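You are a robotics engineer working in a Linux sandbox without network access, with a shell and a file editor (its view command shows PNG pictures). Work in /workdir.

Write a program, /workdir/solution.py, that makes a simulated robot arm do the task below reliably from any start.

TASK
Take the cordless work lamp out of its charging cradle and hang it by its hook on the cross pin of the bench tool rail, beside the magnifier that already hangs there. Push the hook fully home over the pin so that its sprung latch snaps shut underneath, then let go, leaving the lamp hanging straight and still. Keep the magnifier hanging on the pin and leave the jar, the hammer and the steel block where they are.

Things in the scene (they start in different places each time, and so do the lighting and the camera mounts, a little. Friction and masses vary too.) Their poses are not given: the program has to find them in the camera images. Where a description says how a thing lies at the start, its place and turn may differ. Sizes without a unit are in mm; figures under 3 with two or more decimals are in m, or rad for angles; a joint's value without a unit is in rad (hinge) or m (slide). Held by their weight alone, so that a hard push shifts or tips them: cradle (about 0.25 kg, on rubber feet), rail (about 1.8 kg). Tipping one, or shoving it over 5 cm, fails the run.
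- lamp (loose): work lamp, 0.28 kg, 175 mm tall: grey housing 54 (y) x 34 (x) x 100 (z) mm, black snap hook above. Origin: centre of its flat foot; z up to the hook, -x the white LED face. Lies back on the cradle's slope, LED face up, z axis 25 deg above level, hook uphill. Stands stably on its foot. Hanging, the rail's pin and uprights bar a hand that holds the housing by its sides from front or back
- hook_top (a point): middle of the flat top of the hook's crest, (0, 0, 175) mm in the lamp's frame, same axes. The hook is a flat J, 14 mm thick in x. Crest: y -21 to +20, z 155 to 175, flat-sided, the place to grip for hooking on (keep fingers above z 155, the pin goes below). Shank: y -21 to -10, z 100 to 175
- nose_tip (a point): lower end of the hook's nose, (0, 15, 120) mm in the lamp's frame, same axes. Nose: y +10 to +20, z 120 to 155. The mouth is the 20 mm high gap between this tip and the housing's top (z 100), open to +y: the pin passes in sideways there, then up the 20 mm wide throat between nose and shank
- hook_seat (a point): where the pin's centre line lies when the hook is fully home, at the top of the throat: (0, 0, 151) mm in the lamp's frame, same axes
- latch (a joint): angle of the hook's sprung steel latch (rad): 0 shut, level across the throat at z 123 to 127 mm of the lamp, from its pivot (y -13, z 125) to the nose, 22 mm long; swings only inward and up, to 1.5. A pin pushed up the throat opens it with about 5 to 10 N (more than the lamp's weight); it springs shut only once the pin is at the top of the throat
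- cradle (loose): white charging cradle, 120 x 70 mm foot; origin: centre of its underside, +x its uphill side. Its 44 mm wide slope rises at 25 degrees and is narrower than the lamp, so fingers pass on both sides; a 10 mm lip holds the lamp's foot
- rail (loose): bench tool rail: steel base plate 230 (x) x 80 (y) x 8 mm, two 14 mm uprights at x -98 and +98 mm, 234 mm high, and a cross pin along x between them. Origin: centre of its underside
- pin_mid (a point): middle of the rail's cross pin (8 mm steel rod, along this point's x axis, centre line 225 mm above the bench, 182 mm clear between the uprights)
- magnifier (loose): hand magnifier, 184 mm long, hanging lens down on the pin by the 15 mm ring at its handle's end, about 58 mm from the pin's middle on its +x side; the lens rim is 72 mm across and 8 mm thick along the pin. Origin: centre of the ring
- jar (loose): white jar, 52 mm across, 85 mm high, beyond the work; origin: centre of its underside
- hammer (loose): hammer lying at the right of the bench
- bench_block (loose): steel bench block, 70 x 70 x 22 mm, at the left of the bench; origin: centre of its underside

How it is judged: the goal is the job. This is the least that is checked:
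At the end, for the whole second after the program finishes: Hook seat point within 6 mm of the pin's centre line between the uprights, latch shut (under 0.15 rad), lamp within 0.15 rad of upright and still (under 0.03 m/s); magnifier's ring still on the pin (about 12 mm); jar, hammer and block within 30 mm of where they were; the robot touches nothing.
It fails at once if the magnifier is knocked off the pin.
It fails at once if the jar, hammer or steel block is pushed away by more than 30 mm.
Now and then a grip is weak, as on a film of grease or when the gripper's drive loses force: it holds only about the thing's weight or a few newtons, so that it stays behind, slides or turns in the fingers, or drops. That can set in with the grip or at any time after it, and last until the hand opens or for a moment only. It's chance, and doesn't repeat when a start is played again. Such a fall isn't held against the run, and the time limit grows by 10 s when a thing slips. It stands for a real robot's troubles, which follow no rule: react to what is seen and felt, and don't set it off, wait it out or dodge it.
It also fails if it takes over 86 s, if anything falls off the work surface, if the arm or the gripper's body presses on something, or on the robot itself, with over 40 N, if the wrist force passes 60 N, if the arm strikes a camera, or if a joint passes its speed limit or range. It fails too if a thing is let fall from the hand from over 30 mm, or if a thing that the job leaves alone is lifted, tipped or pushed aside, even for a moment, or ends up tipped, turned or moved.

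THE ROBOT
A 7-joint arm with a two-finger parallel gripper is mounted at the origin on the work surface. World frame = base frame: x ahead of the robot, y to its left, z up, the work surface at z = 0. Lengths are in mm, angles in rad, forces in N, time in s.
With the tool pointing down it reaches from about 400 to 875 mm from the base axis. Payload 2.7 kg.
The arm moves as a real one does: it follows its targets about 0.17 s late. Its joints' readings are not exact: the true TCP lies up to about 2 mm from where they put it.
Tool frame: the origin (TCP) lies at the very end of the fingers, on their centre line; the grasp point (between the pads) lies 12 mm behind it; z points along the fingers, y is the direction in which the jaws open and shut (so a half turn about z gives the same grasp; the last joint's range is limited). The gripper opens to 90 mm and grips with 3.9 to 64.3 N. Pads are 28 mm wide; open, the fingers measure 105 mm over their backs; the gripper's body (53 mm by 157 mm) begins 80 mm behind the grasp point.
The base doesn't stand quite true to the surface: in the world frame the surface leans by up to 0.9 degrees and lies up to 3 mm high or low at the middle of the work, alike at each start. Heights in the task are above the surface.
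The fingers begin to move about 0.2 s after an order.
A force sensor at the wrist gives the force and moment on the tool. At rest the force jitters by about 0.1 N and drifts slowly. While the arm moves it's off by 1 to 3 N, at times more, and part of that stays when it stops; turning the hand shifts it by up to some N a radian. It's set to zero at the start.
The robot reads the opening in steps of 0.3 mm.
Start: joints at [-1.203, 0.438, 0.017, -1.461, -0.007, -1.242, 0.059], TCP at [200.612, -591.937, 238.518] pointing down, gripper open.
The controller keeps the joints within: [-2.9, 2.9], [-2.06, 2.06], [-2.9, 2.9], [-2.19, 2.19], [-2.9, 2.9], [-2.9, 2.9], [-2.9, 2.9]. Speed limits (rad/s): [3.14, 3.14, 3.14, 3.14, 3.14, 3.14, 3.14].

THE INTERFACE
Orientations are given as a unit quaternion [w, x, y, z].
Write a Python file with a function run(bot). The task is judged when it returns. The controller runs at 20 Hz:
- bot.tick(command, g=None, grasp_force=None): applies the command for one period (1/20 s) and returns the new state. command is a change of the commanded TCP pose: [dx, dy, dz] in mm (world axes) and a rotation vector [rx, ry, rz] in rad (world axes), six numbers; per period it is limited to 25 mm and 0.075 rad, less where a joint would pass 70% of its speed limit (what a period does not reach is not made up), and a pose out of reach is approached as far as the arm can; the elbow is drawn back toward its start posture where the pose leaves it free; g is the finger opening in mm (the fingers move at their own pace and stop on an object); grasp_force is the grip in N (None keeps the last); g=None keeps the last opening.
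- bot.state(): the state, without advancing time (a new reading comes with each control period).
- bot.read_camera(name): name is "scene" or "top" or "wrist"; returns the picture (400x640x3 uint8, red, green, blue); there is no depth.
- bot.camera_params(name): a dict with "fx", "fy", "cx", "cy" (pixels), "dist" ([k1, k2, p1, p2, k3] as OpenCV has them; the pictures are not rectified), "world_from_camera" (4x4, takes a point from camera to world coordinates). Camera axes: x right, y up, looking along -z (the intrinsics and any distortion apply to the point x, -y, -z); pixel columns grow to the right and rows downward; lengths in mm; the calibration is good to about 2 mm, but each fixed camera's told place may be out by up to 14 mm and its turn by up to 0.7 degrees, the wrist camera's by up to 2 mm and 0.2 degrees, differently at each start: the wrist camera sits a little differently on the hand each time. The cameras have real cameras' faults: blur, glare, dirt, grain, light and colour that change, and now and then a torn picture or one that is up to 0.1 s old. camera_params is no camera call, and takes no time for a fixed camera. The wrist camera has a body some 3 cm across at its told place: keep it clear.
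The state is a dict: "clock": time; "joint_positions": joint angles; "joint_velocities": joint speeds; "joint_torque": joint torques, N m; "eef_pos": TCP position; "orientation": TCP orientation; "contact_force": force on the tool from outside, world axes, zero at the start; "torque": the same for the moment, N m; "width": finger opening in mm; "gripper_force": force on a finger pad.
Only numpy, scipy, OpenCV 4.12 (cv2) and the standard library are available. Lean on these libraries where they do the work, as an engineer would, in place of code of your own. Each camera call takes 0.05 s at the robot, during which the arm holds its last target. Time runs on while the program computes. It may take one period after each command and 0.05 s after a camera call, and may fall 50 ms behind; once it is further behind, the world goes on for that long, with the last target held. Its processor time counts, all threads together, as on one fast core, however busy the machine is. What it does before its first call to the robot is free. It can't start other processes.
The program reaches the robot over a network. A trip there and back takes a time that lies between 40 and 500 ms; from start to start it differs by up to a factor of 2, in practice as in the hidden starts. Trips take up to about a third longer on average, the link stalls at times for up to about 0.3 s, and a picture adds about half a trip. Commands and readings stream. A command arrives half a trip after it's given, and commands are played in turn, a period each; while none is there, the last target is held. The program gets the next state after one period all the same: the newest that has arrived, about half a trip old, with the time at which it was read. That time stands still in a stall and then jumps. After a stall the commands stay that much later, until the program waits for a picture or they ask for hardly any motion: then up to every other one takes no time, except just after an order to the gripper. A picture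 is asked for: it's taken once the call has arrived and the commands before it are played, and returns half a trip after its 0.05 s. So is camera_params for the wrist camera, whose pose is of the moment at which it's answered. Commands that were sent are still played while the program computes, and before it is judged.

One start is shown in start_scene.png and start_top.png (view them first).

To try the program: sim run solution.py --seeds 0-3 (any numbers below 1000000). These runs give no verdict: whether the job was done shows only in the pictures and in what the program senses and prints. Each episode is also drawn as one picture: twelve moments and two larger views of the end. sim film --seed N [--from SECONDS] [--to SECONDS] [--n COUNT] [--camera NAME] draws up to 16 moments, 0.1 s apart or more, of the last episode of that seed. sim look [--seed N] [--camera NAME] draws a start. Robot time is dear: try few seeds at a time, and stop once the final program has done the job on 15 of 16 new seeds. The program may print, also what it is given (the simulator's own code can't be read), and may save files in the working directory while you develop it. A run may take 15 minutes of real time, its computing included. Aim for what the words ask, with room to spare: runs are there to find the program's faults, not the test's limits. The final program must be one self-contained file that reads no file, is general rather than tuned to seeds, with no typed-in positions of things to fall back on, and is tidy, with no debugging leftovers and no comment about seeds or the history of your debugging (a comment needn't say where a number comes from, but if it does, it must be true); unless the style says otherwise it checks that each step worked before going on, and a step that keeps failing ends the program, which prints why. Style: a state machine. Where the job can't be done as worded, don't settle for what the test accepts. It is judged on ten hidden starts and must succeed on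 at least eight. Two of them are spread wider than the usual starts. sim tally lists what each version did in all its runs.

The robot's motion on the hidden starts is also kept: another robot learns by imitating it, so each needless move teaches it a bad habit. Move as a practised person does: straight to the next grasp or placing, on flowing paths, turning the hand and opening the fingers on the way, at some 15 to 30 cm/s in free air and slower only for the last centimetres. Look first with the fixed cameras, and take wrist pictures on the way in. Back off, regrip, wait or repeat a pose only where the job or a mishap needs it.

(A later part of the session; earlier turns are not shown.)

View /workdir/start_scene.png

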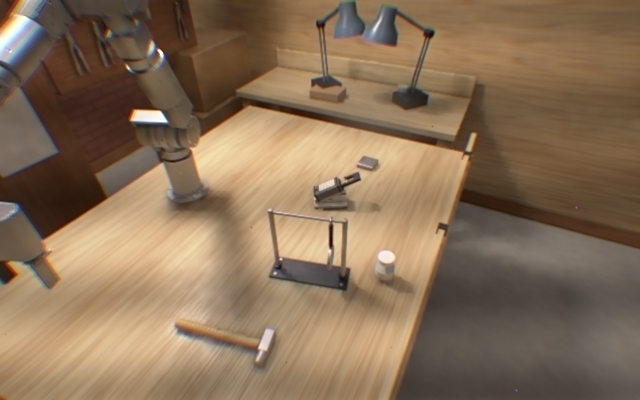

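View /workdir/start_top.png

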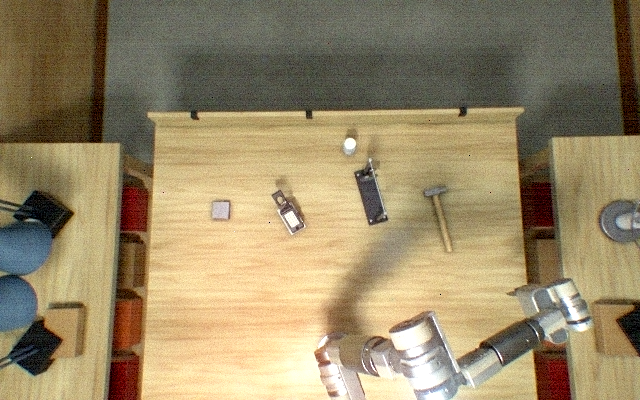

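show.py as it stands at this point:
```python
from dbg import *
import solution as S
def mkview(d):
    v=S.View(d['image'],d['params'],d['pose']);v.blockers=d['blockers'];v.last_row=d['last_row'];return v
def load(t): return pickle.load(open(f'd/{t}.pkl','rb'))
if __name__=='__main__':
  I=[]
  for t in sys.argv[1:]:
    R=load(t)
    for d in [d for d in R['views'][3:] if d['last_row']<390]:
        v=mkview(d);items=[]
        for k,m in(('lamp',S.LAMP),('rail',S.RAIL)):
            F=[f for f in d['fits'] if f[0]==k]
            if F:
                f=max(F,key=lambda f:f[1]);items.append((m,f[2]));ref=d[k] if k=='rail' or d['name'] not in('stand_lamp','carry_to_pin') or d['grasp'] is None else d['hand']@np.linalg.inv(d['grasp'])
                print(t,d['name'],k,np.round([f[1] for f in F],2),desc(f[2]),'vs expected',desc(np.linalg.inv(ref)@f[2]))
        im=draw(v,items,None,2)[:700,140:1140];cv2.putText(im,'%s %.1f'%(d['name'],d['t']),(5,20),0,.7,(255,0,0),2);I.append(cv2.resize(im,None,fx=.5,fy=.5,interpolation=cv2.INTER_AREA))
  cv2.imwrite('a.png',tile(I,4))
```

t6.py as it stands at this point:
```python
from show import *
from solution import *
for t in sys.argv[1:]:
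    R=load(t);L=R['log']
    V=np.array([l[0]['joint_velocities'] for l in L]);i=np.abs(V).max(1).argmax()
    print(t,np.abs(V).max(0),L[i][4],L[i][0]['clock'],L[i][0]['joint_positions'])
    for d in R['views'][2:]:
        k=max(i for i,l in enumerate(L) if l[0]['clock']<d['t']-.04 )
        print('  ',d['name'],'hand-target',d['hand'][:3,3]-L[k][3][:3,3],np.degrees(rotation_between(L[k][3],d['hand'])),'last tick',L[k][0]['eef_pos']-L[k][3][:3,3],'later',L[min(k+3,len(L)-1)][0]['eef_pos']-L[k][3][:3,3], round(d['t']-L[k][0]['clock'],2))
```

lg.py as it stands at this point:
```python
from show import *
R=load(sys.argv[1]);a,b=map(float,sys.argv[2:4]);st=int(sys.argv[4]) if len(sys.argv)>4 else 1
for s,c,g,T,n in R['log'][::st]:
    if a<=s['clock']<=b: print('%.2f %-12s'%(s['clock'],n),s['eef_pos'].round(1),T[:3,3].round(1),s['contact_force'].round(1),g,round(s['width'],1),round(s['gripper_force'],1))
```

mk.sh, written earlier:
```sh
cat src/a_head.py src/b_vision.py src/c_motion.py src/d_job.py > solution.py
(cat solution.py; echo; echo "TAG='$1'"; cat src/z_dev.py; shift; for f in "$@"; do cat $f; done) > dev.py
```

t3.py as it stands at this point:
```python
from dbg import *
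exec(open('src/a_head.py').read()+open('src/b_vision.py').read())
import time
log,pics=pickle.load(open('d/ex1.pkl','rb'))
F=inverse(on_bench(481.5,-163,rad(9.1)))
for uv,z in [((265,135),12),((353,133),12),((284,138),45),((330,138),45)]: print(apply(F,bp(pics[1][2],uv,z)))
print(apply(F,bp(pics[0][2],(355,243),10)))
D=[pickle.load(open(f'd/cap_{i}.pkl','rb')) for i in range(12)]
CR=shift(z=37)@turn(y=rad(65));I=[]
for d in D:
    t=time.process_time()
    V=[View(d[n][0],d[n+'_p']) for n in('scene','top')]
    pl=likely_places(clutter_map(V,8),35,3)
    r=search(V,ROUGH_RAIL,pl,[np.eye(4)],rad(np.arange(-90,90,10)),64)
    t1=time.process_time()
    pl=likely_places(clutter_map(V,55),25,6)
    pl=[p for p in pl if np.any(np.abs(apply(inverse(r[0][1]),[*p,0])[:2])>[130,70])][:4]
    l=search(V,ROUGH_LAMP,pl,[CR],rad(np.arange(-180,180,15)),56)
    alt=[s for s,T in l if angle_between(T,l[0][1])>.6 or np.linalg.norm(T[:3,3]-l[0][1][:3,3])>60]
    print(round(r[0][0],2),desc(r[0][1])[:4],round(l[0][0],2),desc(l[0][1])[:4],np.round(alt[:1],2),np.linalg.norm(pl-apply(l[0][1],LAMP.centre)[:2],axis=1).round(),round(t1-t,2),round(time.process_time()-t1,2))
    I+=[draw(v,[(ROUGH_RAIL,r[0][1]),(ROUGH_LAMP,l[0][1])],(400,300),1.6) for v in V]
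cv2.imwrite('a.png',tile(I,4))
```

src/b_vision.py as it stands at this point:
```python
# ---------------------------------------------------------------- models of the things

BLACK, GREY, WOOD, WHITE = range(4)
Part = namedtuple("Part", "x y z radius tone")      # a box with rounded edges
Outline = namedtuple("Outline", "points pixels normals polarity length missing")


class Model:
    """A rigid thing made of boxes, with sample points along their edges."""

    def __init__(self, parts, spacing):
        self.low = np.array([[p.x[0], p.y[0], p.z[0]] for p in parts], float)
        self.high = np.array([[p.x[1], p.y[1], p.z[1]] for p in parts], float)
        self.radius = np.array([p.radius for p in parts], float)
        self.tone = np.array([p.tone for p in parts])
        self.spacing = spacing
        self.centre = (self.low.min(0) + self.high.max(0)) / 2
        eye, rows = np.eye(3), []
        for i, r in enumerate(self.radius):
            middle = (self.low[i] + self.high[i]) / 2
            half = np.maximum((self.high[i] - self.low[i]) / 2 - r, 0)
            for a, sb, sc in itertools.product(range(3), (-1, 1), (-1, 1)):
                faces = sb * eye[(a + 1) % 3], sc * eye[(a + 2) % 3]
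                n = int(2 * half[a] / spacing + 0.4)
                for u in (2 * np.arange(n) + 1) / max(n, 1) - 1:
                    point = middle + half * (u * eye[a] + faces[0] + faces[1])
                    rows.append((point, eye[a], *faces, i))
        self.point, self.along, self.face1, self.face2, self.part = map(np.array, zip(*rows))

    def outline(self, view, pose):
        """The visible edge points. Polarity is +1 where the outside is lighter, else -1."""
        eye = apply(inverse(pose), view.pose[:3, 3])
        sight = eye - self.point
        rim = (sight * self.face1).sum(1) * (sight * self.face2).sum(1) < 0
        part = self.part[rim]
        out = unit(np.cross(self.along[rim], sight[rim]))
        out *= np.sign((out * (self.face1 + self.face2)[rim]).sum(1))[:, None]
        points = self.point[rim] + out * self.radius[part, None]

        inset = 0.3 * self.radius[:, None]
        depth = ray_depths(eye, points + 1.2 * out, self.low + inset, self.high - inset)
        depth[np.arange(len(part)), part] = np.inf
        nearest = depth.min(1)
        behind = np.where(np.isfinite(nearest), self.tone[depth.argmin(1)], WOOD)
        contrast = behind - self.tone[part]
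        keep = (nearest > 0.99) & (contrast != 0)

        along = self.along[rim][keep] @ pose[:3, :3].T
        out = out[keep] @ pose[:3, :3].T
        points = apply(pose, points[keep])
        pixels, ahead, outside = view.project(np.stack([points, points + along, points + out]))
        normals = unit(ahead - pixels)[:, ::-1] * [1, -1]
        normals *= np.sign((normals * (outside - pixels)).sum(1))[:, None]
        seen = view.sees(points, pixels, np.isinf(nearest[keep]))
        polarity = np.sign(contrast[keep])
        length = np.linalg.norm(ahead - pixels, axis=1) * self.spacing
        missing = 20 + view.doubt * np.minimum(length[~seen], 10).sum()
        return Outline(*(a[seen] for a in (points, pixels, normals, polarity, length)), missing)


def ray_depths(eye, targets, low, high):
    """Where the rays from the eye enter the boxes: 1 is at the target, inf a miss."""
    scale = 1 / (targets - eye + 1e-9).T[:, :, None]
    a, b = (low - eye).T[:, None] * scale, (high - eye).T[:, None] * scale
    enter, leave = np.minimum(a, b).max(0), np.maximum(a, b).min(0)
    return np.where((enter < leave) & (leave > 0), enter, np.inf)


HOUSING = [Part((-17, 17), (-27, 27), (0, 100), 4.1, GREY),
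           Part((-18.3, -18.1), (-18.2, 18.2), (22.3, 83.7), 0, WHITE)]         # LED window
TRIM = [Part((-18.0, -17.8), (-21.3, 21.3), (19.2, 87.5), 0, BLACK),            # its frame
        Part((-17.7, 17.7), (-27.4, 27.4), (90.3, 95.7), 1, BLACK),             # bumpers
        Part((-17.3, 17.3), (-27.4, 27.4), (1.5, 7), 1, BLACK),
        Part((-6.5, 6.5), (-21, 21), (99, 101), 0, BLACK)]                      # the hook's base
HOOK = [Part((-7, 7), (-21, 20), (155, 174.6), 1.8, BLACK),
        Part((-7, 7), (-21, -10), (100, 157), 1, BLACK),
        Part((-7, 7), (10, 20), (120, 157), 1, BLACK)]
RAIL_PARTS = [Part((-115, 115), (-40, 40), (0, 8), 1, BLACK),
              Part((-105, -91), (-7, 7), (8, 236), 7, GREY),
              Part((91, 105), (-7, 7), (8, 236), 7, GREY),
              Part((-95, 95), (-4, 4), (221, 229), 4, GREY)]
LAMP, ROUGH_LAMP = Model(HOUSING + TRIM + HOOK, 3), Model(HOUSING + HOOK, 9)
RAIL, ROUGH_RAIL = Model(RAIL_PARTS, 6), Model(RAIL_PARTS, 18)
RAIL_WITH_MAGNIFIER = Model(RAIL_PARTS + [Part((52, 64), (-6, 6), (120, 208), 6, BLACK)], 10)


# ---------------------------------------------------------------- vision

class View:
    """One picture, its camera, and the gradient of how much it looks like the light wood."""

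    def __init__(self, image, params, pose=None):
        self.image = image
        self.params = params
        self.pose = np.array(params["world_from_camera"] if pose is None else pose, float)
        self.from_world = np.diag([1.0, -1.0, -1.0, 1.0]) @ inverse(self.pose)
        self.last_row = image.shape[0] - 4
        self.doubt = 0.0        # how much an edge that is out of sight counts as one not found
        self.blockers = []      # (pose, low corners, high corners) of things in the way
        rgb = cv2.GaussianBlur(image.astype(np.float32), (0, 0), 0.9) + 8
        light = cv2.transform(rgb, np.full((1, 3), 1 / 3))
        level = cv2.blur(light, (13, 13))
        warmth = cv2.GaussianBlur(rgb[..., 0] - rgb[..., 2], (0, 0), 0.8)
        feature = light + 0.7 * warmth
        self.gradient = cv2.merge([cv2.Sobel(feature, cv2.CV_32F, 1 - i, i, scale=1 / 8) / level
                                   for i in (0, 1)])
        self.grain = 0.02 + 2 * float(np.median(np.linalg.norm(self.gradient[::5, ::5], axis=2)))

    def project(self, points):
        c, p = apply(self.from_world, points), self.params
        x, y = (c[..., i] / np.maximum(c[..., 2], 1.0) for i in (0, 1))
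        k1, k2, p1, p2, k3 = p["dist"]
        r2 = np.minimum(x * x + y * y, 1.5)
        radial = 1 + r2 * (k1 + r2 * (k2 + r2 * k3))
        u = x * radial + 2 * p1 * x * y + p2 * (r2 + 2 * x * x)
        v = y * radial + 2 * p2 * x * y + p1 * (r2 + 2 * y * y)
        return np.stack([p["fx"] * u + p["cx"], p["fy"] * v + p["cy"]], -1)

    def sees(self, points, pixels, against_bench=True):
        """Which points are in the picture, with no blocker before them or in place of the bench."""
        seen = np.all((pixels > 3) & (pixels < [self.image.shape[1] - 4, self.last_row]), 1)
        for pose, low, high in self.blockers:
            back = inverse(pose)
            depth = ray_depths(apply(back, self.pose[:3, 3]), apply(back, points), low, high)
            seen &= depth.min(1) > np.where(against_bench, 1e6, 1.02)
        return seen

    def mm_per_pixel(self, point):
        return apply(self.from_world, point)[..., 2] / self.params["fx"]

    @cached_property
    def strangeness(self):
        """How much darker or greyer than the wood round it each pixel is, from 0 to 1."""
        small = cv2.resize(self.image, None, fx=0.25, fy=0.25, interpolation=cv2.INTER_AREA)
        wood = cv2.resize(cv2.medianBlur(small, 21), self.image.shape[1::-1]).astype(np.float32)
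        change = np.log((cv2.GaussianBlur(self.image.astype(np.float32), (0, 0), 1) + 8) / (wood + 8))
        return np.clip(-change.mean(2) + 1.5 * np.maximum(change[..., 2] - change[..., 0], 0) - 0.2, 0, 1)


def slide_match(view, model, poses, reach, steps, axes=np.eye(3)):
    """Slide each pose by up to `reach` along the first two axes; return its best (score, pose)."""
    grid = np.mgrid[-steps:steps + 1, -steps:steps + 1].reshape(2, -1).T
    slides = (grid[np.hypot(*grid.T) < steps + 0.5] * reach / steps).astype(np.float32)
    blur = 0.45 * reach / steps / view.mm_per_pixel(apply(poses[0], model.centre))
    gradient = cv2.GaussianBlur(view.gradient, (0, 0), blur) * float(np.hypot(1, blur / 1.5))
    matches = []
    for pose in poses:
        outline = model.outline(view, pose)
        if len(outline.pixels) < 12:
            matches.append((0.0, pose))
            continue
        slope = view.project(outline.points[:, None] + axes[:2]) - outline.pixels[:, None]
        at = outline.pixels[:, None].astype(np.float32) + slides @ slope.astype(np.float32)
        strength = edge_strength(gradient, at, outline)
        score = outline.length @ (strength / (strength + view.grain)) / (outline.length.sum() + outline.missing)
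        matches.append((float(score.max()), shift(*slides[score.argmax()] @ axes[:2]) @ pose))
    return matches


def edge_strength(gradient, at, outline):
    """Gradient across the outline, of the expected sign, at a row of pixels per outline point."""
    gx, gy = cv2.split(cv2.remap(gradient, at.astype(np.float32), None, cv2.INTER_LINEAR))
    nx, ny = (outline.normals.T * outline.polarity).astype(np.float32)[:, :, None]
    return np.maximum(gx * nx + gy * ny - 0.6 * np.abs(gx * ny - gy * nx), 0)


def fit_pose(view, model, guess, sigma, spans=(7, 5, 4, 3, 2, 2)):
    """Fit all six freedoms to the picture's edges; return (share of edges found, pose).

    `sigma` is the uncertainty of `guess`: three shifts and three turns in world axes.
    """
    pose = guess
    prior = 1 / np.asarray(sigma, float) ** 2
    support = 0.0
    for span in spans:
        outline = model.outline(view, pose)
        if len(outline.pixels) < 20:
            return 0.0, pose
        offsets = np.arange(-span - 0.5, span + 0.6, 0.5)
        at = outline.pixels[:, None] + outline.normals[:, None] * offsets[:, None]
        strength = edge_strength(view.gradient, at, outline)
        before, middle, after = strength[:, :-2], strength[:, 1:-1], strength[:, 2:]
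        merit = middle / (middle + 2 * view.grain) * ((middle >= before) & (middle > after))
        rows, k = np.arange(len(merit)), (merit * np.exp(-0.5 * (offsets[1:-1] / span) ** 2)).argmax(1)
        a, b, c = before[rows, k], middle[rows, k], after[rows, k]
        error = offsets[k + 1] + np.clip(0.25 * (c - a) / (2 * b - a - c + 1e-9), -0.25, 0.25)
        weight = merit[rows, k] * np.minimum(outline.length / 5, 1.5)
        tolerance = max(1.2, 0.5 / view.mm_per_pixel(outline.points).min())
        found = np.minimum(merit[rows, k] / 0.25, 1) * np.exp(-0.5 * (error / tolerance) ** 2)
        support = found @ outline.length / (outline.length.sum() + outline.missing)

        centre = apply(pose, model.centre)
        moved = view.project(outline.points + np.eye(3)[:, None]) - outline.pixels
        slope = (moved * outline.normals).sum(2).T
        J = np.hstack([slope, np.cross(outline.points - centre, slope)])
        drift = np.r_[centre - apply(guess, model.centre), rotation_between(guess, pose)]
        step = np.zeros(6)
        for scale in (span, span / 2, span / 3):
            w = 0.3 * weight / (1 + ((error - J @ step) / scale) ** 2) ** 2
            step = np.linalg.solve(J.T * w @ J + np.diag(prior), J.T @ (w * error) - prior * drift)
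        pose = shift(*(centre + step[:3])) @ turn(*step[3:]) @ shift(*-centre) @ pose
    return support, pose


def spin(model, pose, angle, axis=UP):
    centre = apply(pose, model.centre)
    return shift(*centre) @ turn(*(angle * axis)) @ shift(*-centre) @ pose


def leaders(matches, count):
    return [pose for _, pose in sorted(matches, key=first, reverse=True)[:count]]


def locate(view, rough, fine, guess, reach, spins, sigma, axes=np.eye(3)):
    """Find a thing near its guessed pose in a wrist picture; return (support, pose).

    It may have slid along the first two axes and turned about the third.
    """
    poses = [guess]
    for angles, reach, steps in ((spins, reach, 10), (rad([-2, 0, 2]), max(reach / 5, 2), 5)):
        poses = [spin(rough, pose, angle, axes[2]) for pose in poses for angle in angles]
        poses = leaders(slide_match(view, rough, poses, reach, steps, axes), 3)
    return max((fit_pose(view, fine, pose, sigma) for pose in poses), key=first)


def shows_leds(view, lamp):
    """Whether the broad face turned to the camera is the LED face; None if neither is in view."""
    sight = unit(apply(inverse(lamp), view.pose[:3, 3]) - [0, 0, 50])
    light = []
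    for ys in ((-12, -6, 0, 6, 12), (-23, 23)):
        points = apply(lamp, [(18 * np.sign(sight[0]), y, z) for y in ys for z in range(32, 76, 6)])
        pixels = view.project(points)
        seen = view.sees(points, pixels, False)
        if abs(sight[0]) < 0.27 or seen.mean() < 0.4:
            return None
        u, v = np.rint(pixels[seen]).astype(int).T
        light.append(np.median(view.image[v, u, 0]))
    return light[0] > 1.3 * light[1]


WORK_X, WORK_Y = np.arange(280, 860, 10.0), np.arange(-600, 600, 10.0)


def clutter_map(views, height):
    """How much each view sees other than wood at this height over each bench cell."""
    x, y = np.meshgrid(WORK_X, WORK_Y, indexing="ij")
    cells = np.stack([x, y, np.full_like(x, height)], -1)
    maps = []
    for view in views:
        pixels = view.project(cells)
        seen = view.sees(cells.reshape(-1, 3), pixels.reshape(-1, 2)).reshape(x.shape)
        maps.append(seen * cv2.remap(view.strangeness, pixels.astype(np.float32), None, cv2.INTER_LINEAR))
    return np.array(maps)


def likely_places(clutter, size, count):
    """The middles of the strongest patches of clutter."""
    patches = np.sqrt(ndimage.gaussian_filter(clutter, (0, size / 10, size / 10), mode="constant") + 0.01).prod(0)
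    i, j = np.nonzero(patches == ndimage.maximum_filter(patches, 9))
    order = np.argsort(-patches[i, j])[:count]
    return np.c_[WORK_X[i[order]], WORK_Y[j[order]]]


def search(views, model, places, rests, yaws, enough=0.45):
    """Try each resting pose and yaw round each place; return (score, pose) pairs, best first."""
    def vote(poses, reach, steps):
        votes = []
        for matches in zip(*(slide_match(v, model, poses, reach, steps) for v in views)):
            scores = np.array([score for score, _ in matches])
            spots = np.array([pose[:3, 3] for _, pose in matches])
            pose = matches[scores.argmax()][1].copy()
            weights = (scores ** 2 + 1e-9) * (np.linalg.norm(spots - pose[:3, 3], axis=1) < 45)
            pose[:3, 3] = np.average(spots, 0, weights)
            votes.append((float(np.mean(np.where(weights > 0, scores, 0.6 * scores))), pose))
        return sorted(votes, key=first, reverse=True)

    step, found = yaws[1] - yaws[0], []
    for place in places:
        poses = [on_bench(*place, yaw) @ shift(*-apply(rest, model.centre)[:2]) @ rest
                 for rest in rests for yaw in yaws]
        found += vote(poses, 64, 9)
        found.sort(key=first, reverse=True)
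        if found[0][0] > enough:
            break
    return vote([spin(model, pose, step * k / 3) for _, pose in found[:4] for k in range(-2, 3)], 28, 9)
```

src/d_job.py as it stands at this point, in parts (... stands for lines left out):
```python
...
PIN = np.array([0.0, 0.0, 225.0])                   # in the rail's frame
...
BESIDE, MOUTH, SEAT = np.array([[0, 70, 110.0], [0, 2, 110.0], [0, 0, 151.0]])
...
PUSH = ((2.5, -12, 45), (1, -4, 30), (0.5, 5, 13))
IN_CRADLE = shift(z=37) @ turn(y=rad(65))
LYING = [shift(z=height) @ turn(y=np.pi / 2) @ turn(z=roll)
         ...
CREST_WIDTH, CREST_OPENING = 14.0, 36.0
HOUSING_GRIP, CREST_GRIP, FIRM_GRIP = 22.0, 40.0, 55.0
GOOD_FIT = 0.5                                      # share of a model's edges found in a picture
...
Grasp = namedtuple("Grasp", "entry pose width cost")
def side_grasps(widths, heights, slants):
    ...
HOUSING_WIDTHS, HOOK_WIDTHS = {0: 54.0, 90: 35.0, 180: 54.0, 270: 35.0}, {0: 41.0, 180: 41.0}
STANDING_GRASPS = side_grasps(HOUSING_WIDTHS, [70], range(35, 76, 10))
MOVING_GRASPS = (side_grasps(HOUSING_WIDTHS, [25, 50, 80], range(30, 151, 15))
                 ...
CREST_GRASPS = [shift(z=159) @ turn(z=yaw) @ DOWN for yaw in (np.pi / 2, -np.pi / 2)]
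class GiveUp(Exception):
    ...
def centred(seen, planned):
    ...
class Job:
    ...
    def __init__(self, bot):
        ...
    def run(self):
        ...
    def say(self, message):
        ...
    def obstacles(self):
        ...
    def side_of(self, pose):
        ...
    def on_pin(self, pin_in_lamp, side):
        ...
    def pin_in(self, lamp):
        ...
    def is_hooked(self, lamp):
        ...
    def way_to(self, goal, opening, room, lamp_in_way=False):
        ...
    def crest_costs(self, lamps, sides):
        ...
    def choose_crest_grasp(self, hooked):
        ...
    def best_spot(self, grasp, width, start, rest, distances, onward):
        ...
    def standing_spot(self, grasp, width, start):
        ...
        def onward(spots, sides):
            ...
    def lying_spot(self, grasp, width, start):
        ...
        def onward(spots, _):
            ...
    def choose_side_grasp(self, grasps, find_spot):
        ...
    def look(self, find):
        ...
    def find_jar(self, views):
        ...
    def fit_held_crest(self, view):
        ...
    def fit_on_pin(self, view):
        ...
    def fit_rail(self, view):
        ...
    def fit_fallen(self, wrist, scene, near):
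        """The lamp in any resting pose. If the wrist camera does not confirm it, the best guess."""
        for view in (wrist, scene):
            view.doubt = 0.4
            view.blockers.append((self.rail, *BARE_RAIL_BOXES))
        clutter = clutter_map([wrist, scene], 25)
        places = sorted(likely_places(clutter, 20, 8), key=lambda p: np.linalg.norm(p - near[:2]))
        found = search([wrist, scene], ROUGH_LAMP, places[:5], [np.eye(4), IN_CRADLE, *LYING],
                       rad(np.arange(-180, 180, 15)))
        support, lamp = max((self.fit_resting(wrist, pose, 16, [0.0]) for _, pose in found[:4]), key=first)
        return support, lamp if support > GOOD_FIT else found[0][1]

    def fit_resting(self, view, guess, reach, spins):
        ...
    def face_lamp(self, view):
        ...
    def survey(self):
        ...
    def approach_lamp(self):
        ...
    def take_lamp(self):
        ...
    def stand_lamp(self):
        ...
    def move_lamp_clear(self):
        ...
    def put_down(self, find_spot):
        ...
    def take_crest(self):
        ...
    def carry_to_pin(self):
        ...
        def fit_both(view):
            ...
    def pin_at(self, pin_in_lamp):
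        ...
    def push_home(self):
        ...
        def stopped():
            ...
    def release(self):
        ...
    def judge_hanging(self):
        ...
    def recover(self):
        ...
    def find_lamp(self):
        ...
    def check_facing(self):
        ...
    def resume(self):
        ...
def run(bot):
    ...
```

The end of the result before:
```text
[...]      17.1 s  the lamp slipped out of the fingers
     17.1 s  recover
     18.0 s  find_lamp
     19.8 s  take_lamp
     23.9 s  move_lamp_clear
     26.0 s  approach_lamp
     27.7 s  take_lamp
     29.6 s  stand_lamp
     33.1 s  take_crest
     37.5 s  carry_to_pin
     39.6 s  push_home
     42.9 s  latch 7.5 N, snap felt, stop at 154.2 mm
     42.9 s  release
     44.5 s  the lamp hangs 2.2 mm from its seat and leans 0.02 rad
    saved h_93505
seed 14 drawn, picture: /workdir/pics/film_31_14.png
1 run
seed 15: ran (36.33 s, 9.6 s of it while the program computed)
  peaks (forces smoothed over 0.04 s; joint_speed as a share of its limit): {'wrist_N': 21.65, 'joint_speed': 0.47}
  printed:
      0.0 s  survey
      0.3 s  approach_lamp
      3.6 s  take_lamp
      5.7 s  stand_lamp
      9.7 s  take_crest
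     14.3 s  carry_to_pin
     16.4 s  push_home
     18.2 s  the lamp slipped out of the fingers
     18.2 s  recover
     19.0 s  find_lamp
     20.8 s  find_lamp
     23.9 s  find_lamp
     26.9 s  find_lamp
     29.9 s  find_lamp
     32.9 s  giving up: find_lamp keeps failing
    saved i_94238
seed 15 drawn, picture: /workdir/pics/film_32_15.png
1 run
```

```bash
cd /workdir; python3 show.py i_94238 | cut -c1-220; python3 t6.py h_93505 | head -1; python3 - <<'E'
from show import *
L=load('h_93505')['log'];F=np.array([l[0]['contact_force'] for l in L]);d=np.linalg.norm(F[6:]-F[:-6],axis=1)
print([(round(L[i+6][0]['clock'],1),L[i+6][4],round(d[i])) for i in range(0,len(d),2) if d[i]>9])
E
python3 lg.py i_94238 16.9 18.4 2
```

View /workdir/a.png

View /workdir/pics/film_32_15.png

```text
i_94238 take_crest lamp [0.58 0.72 0.72] [ 524.9 -106.6   -1.   -66.1    0.5    0.3] vs expected [-2.6 -1.5  0.   0.5  0.5  0.3]
i_94238 carry_to_pin lamp [0.72 0.67 0.55 0.49] [456.6  12.5 114.2  -6.6   0.2   0.3] vs expected [-2.   0.4  0.  -0.  -0.1  0.2]
i_94238 carry_to_pin rail [0.82 0.82 0.82] [466.5  80.7   0.9  -6.1  -0.2   0.4] vs expected [-2.3  0.4  0.9  0.6 -0.2  0.4]
i_94238 find_lamp lamp [0.22 0.22 0.21 0.23 0.05 0.05 0.06 0.07 0.1  0.1  0.1  0.1  0.11 0.11 0.11 0.1  0.06 0.08 0.09 0.09] [468.1  86.2  95.   -6.   -0.1  -0.5] vs expected [  0.2  15.2 -22.5   0.1   0.2  -1. ]
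i_94238 find_lamp rail [0.66 0.42 0.65] [466.9  81.2   1.3  -6.1  -0.3   0.4] vs expected [ 0.4  0.5  0.4 -0.  -0.1  0. ]
i_94238 find_lamp lamp [0.22 0.29 0.28 0.28 0.23 0.18 0.24 0.19 0.27 0.26 0.25 0.28 0.29 0.26 0.25 0.27 0.22 0.19 0.24 0.25] [502.6 101.   -0.   27.1   0.   -0.1] vs expected [  32.4   32.8 -117.8   33.2    0.6   -0.3]
i_94238 find_lamp rail [0.31 0.78 0.38] [466.8  81.8   0.8  -6.1  -0.2   0.5] vs expected [-0.2  0.7 -0.5  0.1  0.   0. ]
i_94238 find_lamp lamp [0.18 0.17 0.16 0.19 0.16 0.17 0.16 0.22 0.18 0.18 0.17 0.17 0.18 0.2  0.18 0.22] [516.1  99.3   0.7  19.9  -1.4  -5. ] vs expected [  46.    32.5 -117.3   26.    -0.9   -5.3]
i_94238 find_lamp rail [0.84 0.84 0.84] [466.8  82.    1.5  -6.1  -0.4   0.5] vs expected [ 0.   0.2  0.7 -0.  -0.1 -0. ]
i_94238 find_lamp lamp [0.15 0.19 0.17 0.23 0.17 0.19 0.15 0.19 0.2  0.18 0.19 0.21 0.2  0.18 0.19 0.21 0.19 0.19 0.16 0.22] [472.7  79.6 103.5  -6.3  -0.4   0.4] vs expected [  5.5   9.2 -14.   -0.2  -0.1  -0.1]
i_94238 find_lamp rail [0.75 0.75 0.75] [467.   81.5   1.7  -6.2  -0.4   0.5] vs expected [ 0.2 -0.5  0.2 -0.1 -0.   0. ]
i_94238 find_lamp lamp [0.2  0.18 0.2  0.17 0.25 0.24 0.23 0.26 0.18 0.2  0.24 0.21 0.19 0.16 0.17 0.2  0.25 0.23 0.24 0.23] [496.8 135.4   0.1  22.6   0.8   3.2] vs expected [  23.    66.4 -118.    28.7    1.3    2.9]
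i_94238 find_lamp rail [0.78 0.78 0.78] [467.1  81.7   1.5  -6.2  -0.4   0.5] vs expected [ 0.1  0.3 -0.2  0.   0.   0. ]
h_93505 [0.896 0.93  2.162 1.745 1.867 1.344 1.468] after 47.6417 [-0.169  1.144  0.738 -0.175 -0.881 -2.487  1.266]
[(7.3, 'stand_lamp', 11), (7.6, 'stand_lamp', 11), (7.6, 'stand_lamp', 11), (7.8, 'stand_lamp', 9), (10.5, 'stand_lamp', 14), (10.6, 'stand_lamp', 18), (10.7, 'stand_lamp', 14), (10.9, 'stand_lamp', 16), (11.0, 'take_crest', 17), (11.1, 'take_crest', 15), (15.6, 'carry_to_pin', 9), (24.0, 'move_lamp_clear', 26), (24.3, 'move_lamp_clear', 27), (25.6, 'move_lamp_clear', 32), (25.7, 'move_lamp_clear', 27), (25.8, 'move_lamp_clear', 22), (25.9, 'move_lamp_clear', 10), (26.0, 'move_lamp_clear', 25), (26.1, 'approach_lamp', 17), (26.2, 'approach_lamp', 18), (32.7, 'stand_lamp', 11), (33.0, 'stand_lamp', 9), (42.9, 'push_home', 13), (43.2, 'release', 10), (43.4, 'release', 13), (43.5, 'release', 13)]
16.93 push_home    [461.3  18.2 276.9] [463.2  38.1 275.5] [-3.2 -4.2 -3.3] 0.0 13.9 39.8
17.02 push_home    [462.   26.1 277.8] [464.   46.5 275.6] [-2.3 -3.2 -1.9] 0.0 13.9 39.8
17.12 push_home    [462.8  34.  278.8] [464.7  52.7 275.7] [-2.  -2.9 -1.8] 0.0 13.9 39.8
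17.23 push_home    [463.9  44.1 278.8] [465.3  58.6 275.7] [-3.3 -3.  -3.2] 16.85 13.9 39.8
17.32 push_home    [464.6  51.5 278. ] [465.9  64.6 275.7] [-3.6 -4.  -2.6] 16.85 13.9 39.8
17.42 push_home    [465.3  57.3 277.4] [466.6  70.6 275.8] [-3.7 -4.  -3. ] 16.85 13.9 39.8
17.52 push_home    [466.4  64.1 277.3] [467.1  75.6 275.1] [-2.4 -3.8 -0.6] 16.85 16.1 0.0
17.62 push_home    [467.3  70.1 277.3] [467.3  77.3 271.9] [-2.7 -3.4  0.6] 16.85 16.6 0.0
17.73 push_home    [466.9  75.  276. ] [467.3  77.3 267.5] [-3.1 -3.2  0.5] 16.85 16.9 0.0
17.82 push_home    [468.4  79.  274.1] [467.3  77.2 263. ] [-3.  -3.9  0.1] 0.0 16.9 0.0
17.93 push_home    [470.   80.8 270.8] [467.3  77.2 258.5] [-2.8 -3.   0.8] 0.0 16.9 0.0
18.02 push_home    [469.   79.  265.2] [467.3  77.2 254. ] [-2.6 -3.   1. ] 0.0 16.9 0.0
18.12 push_home    [468.3  77.5 259.9] [467.4  77.1 249.5] [-2.7 -4.1  0.3] 0.0 12.7 0.0
18.23 recover      [468.   76.7 255.1] [467.4  77.3 245.7] [-2.4 -4.1 -0.3] 0.0 2.8 0.0
18.32 recover      [467.7  76.7 250.6] [467.4  77.3 245.7] [-3.  -3.6  0.4] 0.0 0.6 0.0
```

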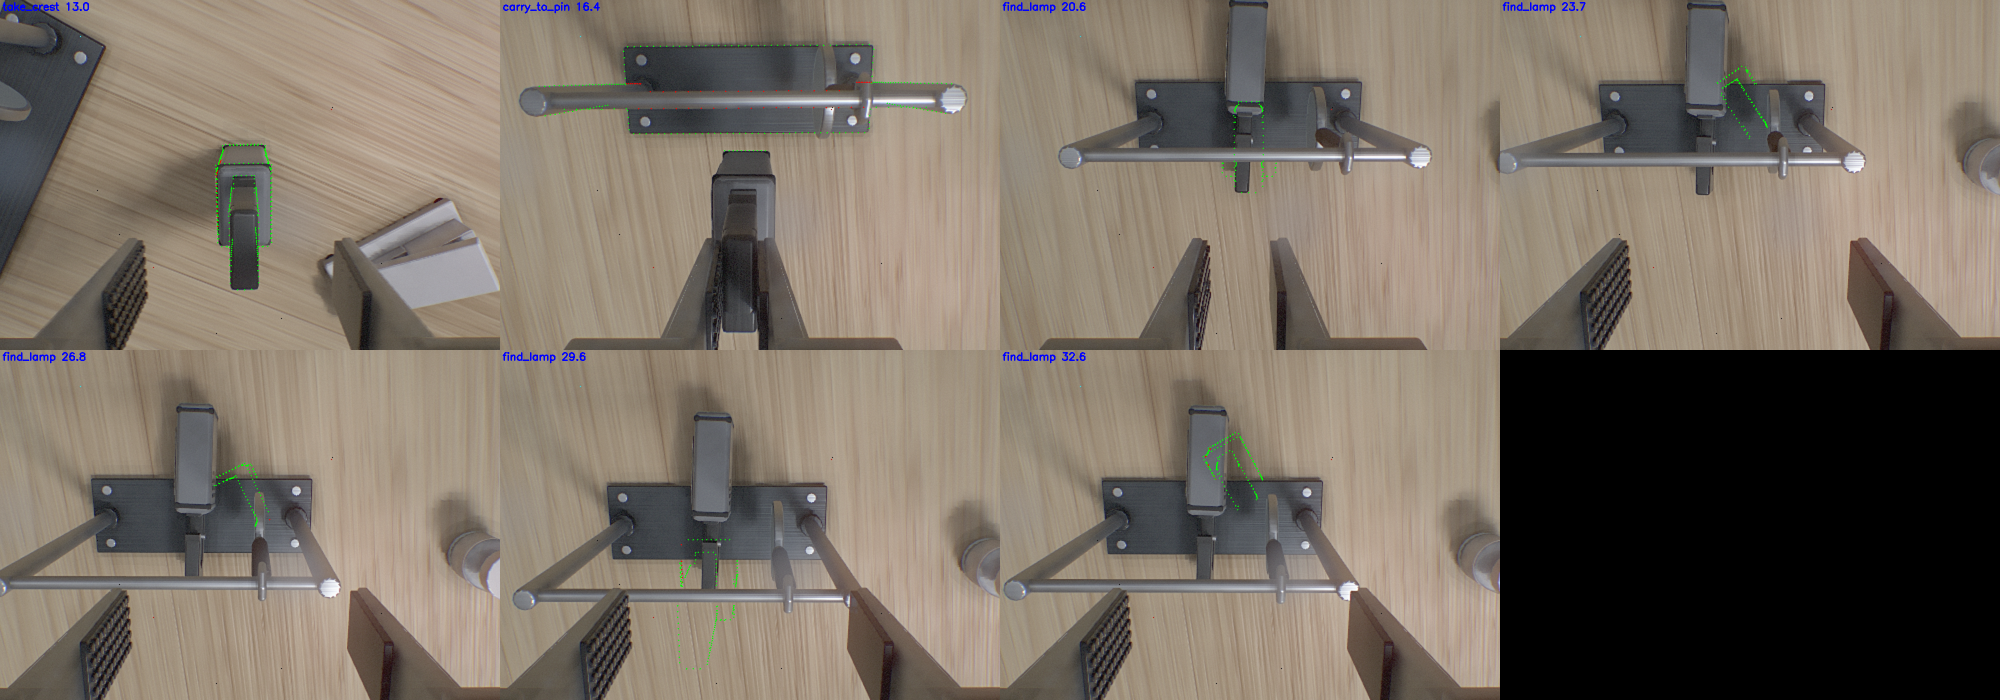

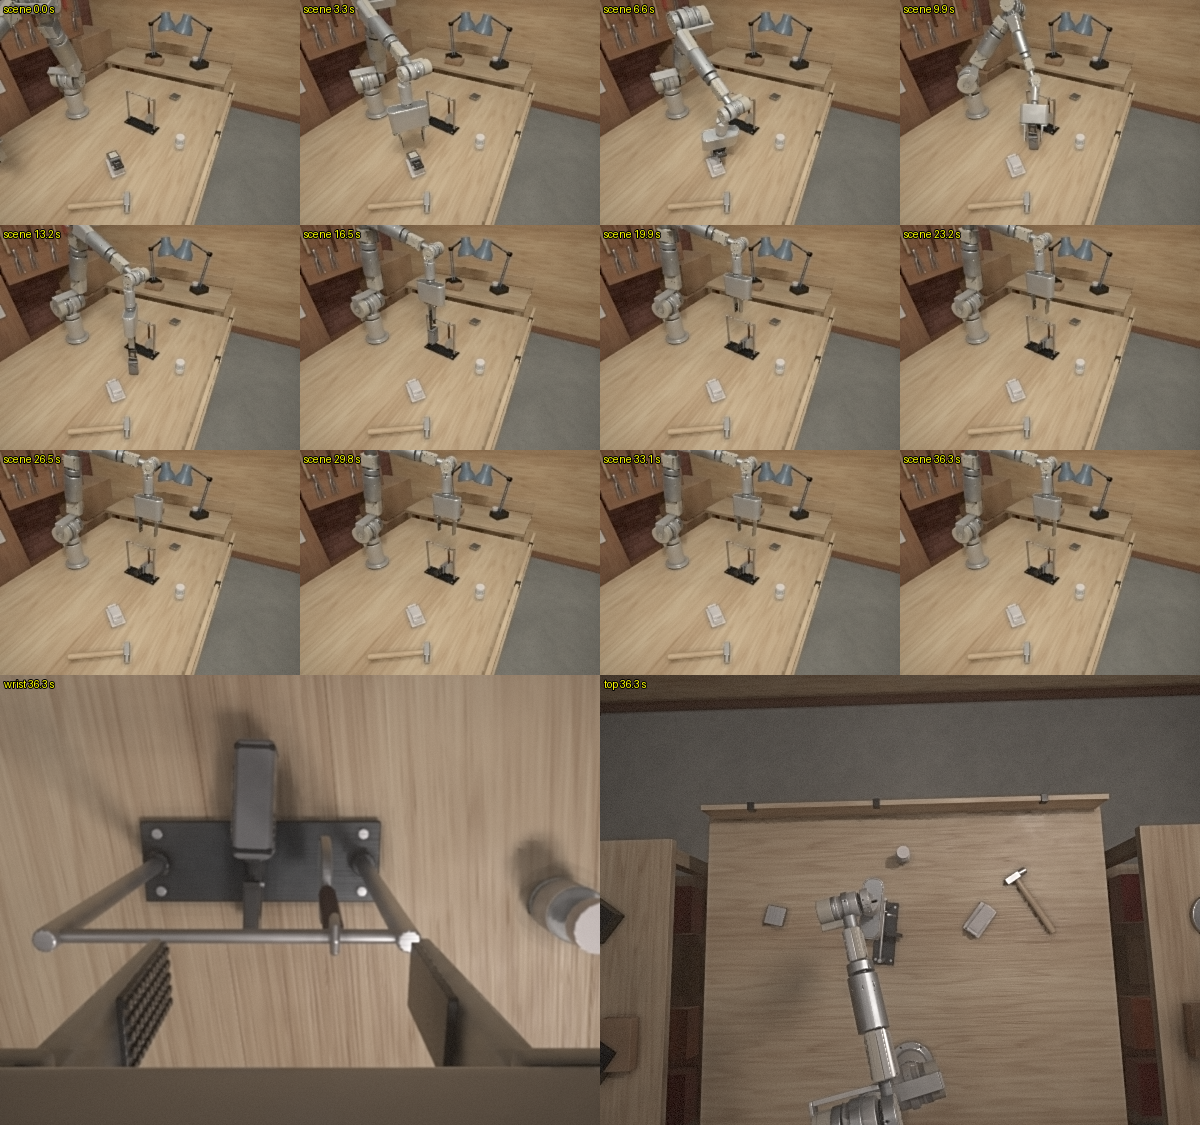

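```bash
cd /workdir; python3 - <<'E'
s=open('src/b_vision.py').read()
s=s.replace("""        seen = view.sees(points, pixels, np.isinf(nearest[keep]))
""","""        in_sight, backed = view.sees(points, pixels)
        seen = in_sight & ~(backed & np.isinf(nearest[keep]))
""")
s=s.replace("missing = 20 + view.doubt * np.minimum(length[~seen], 10).sum()","missing = 20 + view.doubt * np.minimum(length, 10)[~seen] @ np.where(in_sight[~seen], 0.3, 1)")
a=s.index("    def sees(");b=s.index("    def mm_per_pixel")
s=s[:a]+'''    def sees(self, points, pixels):
        """Which points are in sight, and which have a blocker in place of the bench behind them."""
        depth = np.full(len(points), np.inf)
        for pose, low, high in self.blockers:
            back = inverse(pose)
            depth = np.minimum(depth, ray_depths(apply(back, self.pose[:3, 3]), apply(back, points), low, high).min(1))
        framed = np.all((pixels > 3) & (pixels < [self.image.shape[1] - 4, self.last_row]), 1)
        return framed & (depth > 1.02), np.isfinite(depth)

'''+s[b:]
s=s.replace("seen = view.sees(points, pixels, False)","seen, _ = view.sees(points, pixels)")
s=s.replace("""        seen = view.sees(cells.reshape(-1, 3), pixels.reshape(-1, 2)).reshape(x.shape)
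""","""        in_sight, backed = view.sees(cells.reshape(-1, 3), pixels.reshape(-1, 2))
        seen = (in_sight & ~backed).reshape(x.shape)
""")
open('src/b_vision.py','w').write(s)
s=open('src/d_job.py').read()
a=s.index("        for view in (wrist, scene):");b=s.index("        support, lamp = max((self.fit_resting")
s=s[:a]+'''        lows, highs = BARE_RAIL_BOXES
        for view in (wrist, scene):
            view.doubt = 0.4
            view.blockers.append((self.rail, lows - [3, 3, 0], highs + [3, 3, 0]))
        places = sorted(likely_places(clutter_map([wrist, scene], 25), 20, 8), key=lambda p: np.linalg.norm(p - near[:2]))
        # A lamp that lies across the rail's plate shows up only by the end that sticks out.
        places = places[:4] + [(places[0] + near[:2]) / 2]
        found = []
        for views in ([wrist, scene], [wrist]):
            found += search(views, ROUGH_LAMP, places, [np.eye(4), IN_CRADLE, *LYING], rad(np.arange(-180, 180, 15)))[:3]
'''+s[b:].replace("in found[:4])","in found)")
open('src/d_job.py','w').write(s)
E
sh mk.sh x; python3 t9.py i_94238 a_96697 b_93636 c_96717 e_97397 g_93195 h_93505 2>&1 | grep -v Gimbal
```

View /workdir/a.png

```text
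i_94238 fallen rail 0.66 0.22 [ 397.5   90.3   27.  -115.     0.   -90. ] None 3.17
i_94238 fallen rail 0.78 0.45 [537.1  91.2   0.  165.    0.    0. ] None 4.11
i_94238 fallen rail 0.84 0.23 [504.1 122.1   0.   25.    0.    0. ] None 3.75
i_94238 fallen rail 0.75 0.32 [506.  117.8   0.   25.    0.    0. ] None 4.05
i_94238 fallen rail 0.78 0.33 [ 564.    68.1    0.  -155.     0.     0. ] None 4.01
a_96697 fallen rail 0.17 0.74 [ 434.4 -263.7   35.    10.6   64.4    0.6] True 1.54
b_93636 fallen rail 0.0 0.57 [469.5  -4.3  27.3  -3.7  -0.4  90. ] None 4.42
b_93636 fallen rail 0.46 0.73 [465.4  -3.4  26.5  -3.8   0.2  90. ] False 3.32
c_96717 fallen rail 0.67 0.74 [521.7  81.4   0.5 -21.   -0.5   0.5] None 1.48
e_97397 fallen rail 0.3 0.72 [580.3 -17.6   0.   39.6   0.1   0.2] None 1.5
e_97397 fallen rail 0.79 0.56 [496.4  26.   26.7  22.    0.2  90. ] None 3.1
g_93195 fallen rail 0.83 0.43 [ 636.2 -240.8   18.  -125.   -90.     0. ] None 3.0
h_93505 fallen rail 0.26 0.72 [ 584.7  -55.4   21.7   86.6   86.6 -134. ] True 4.47
```

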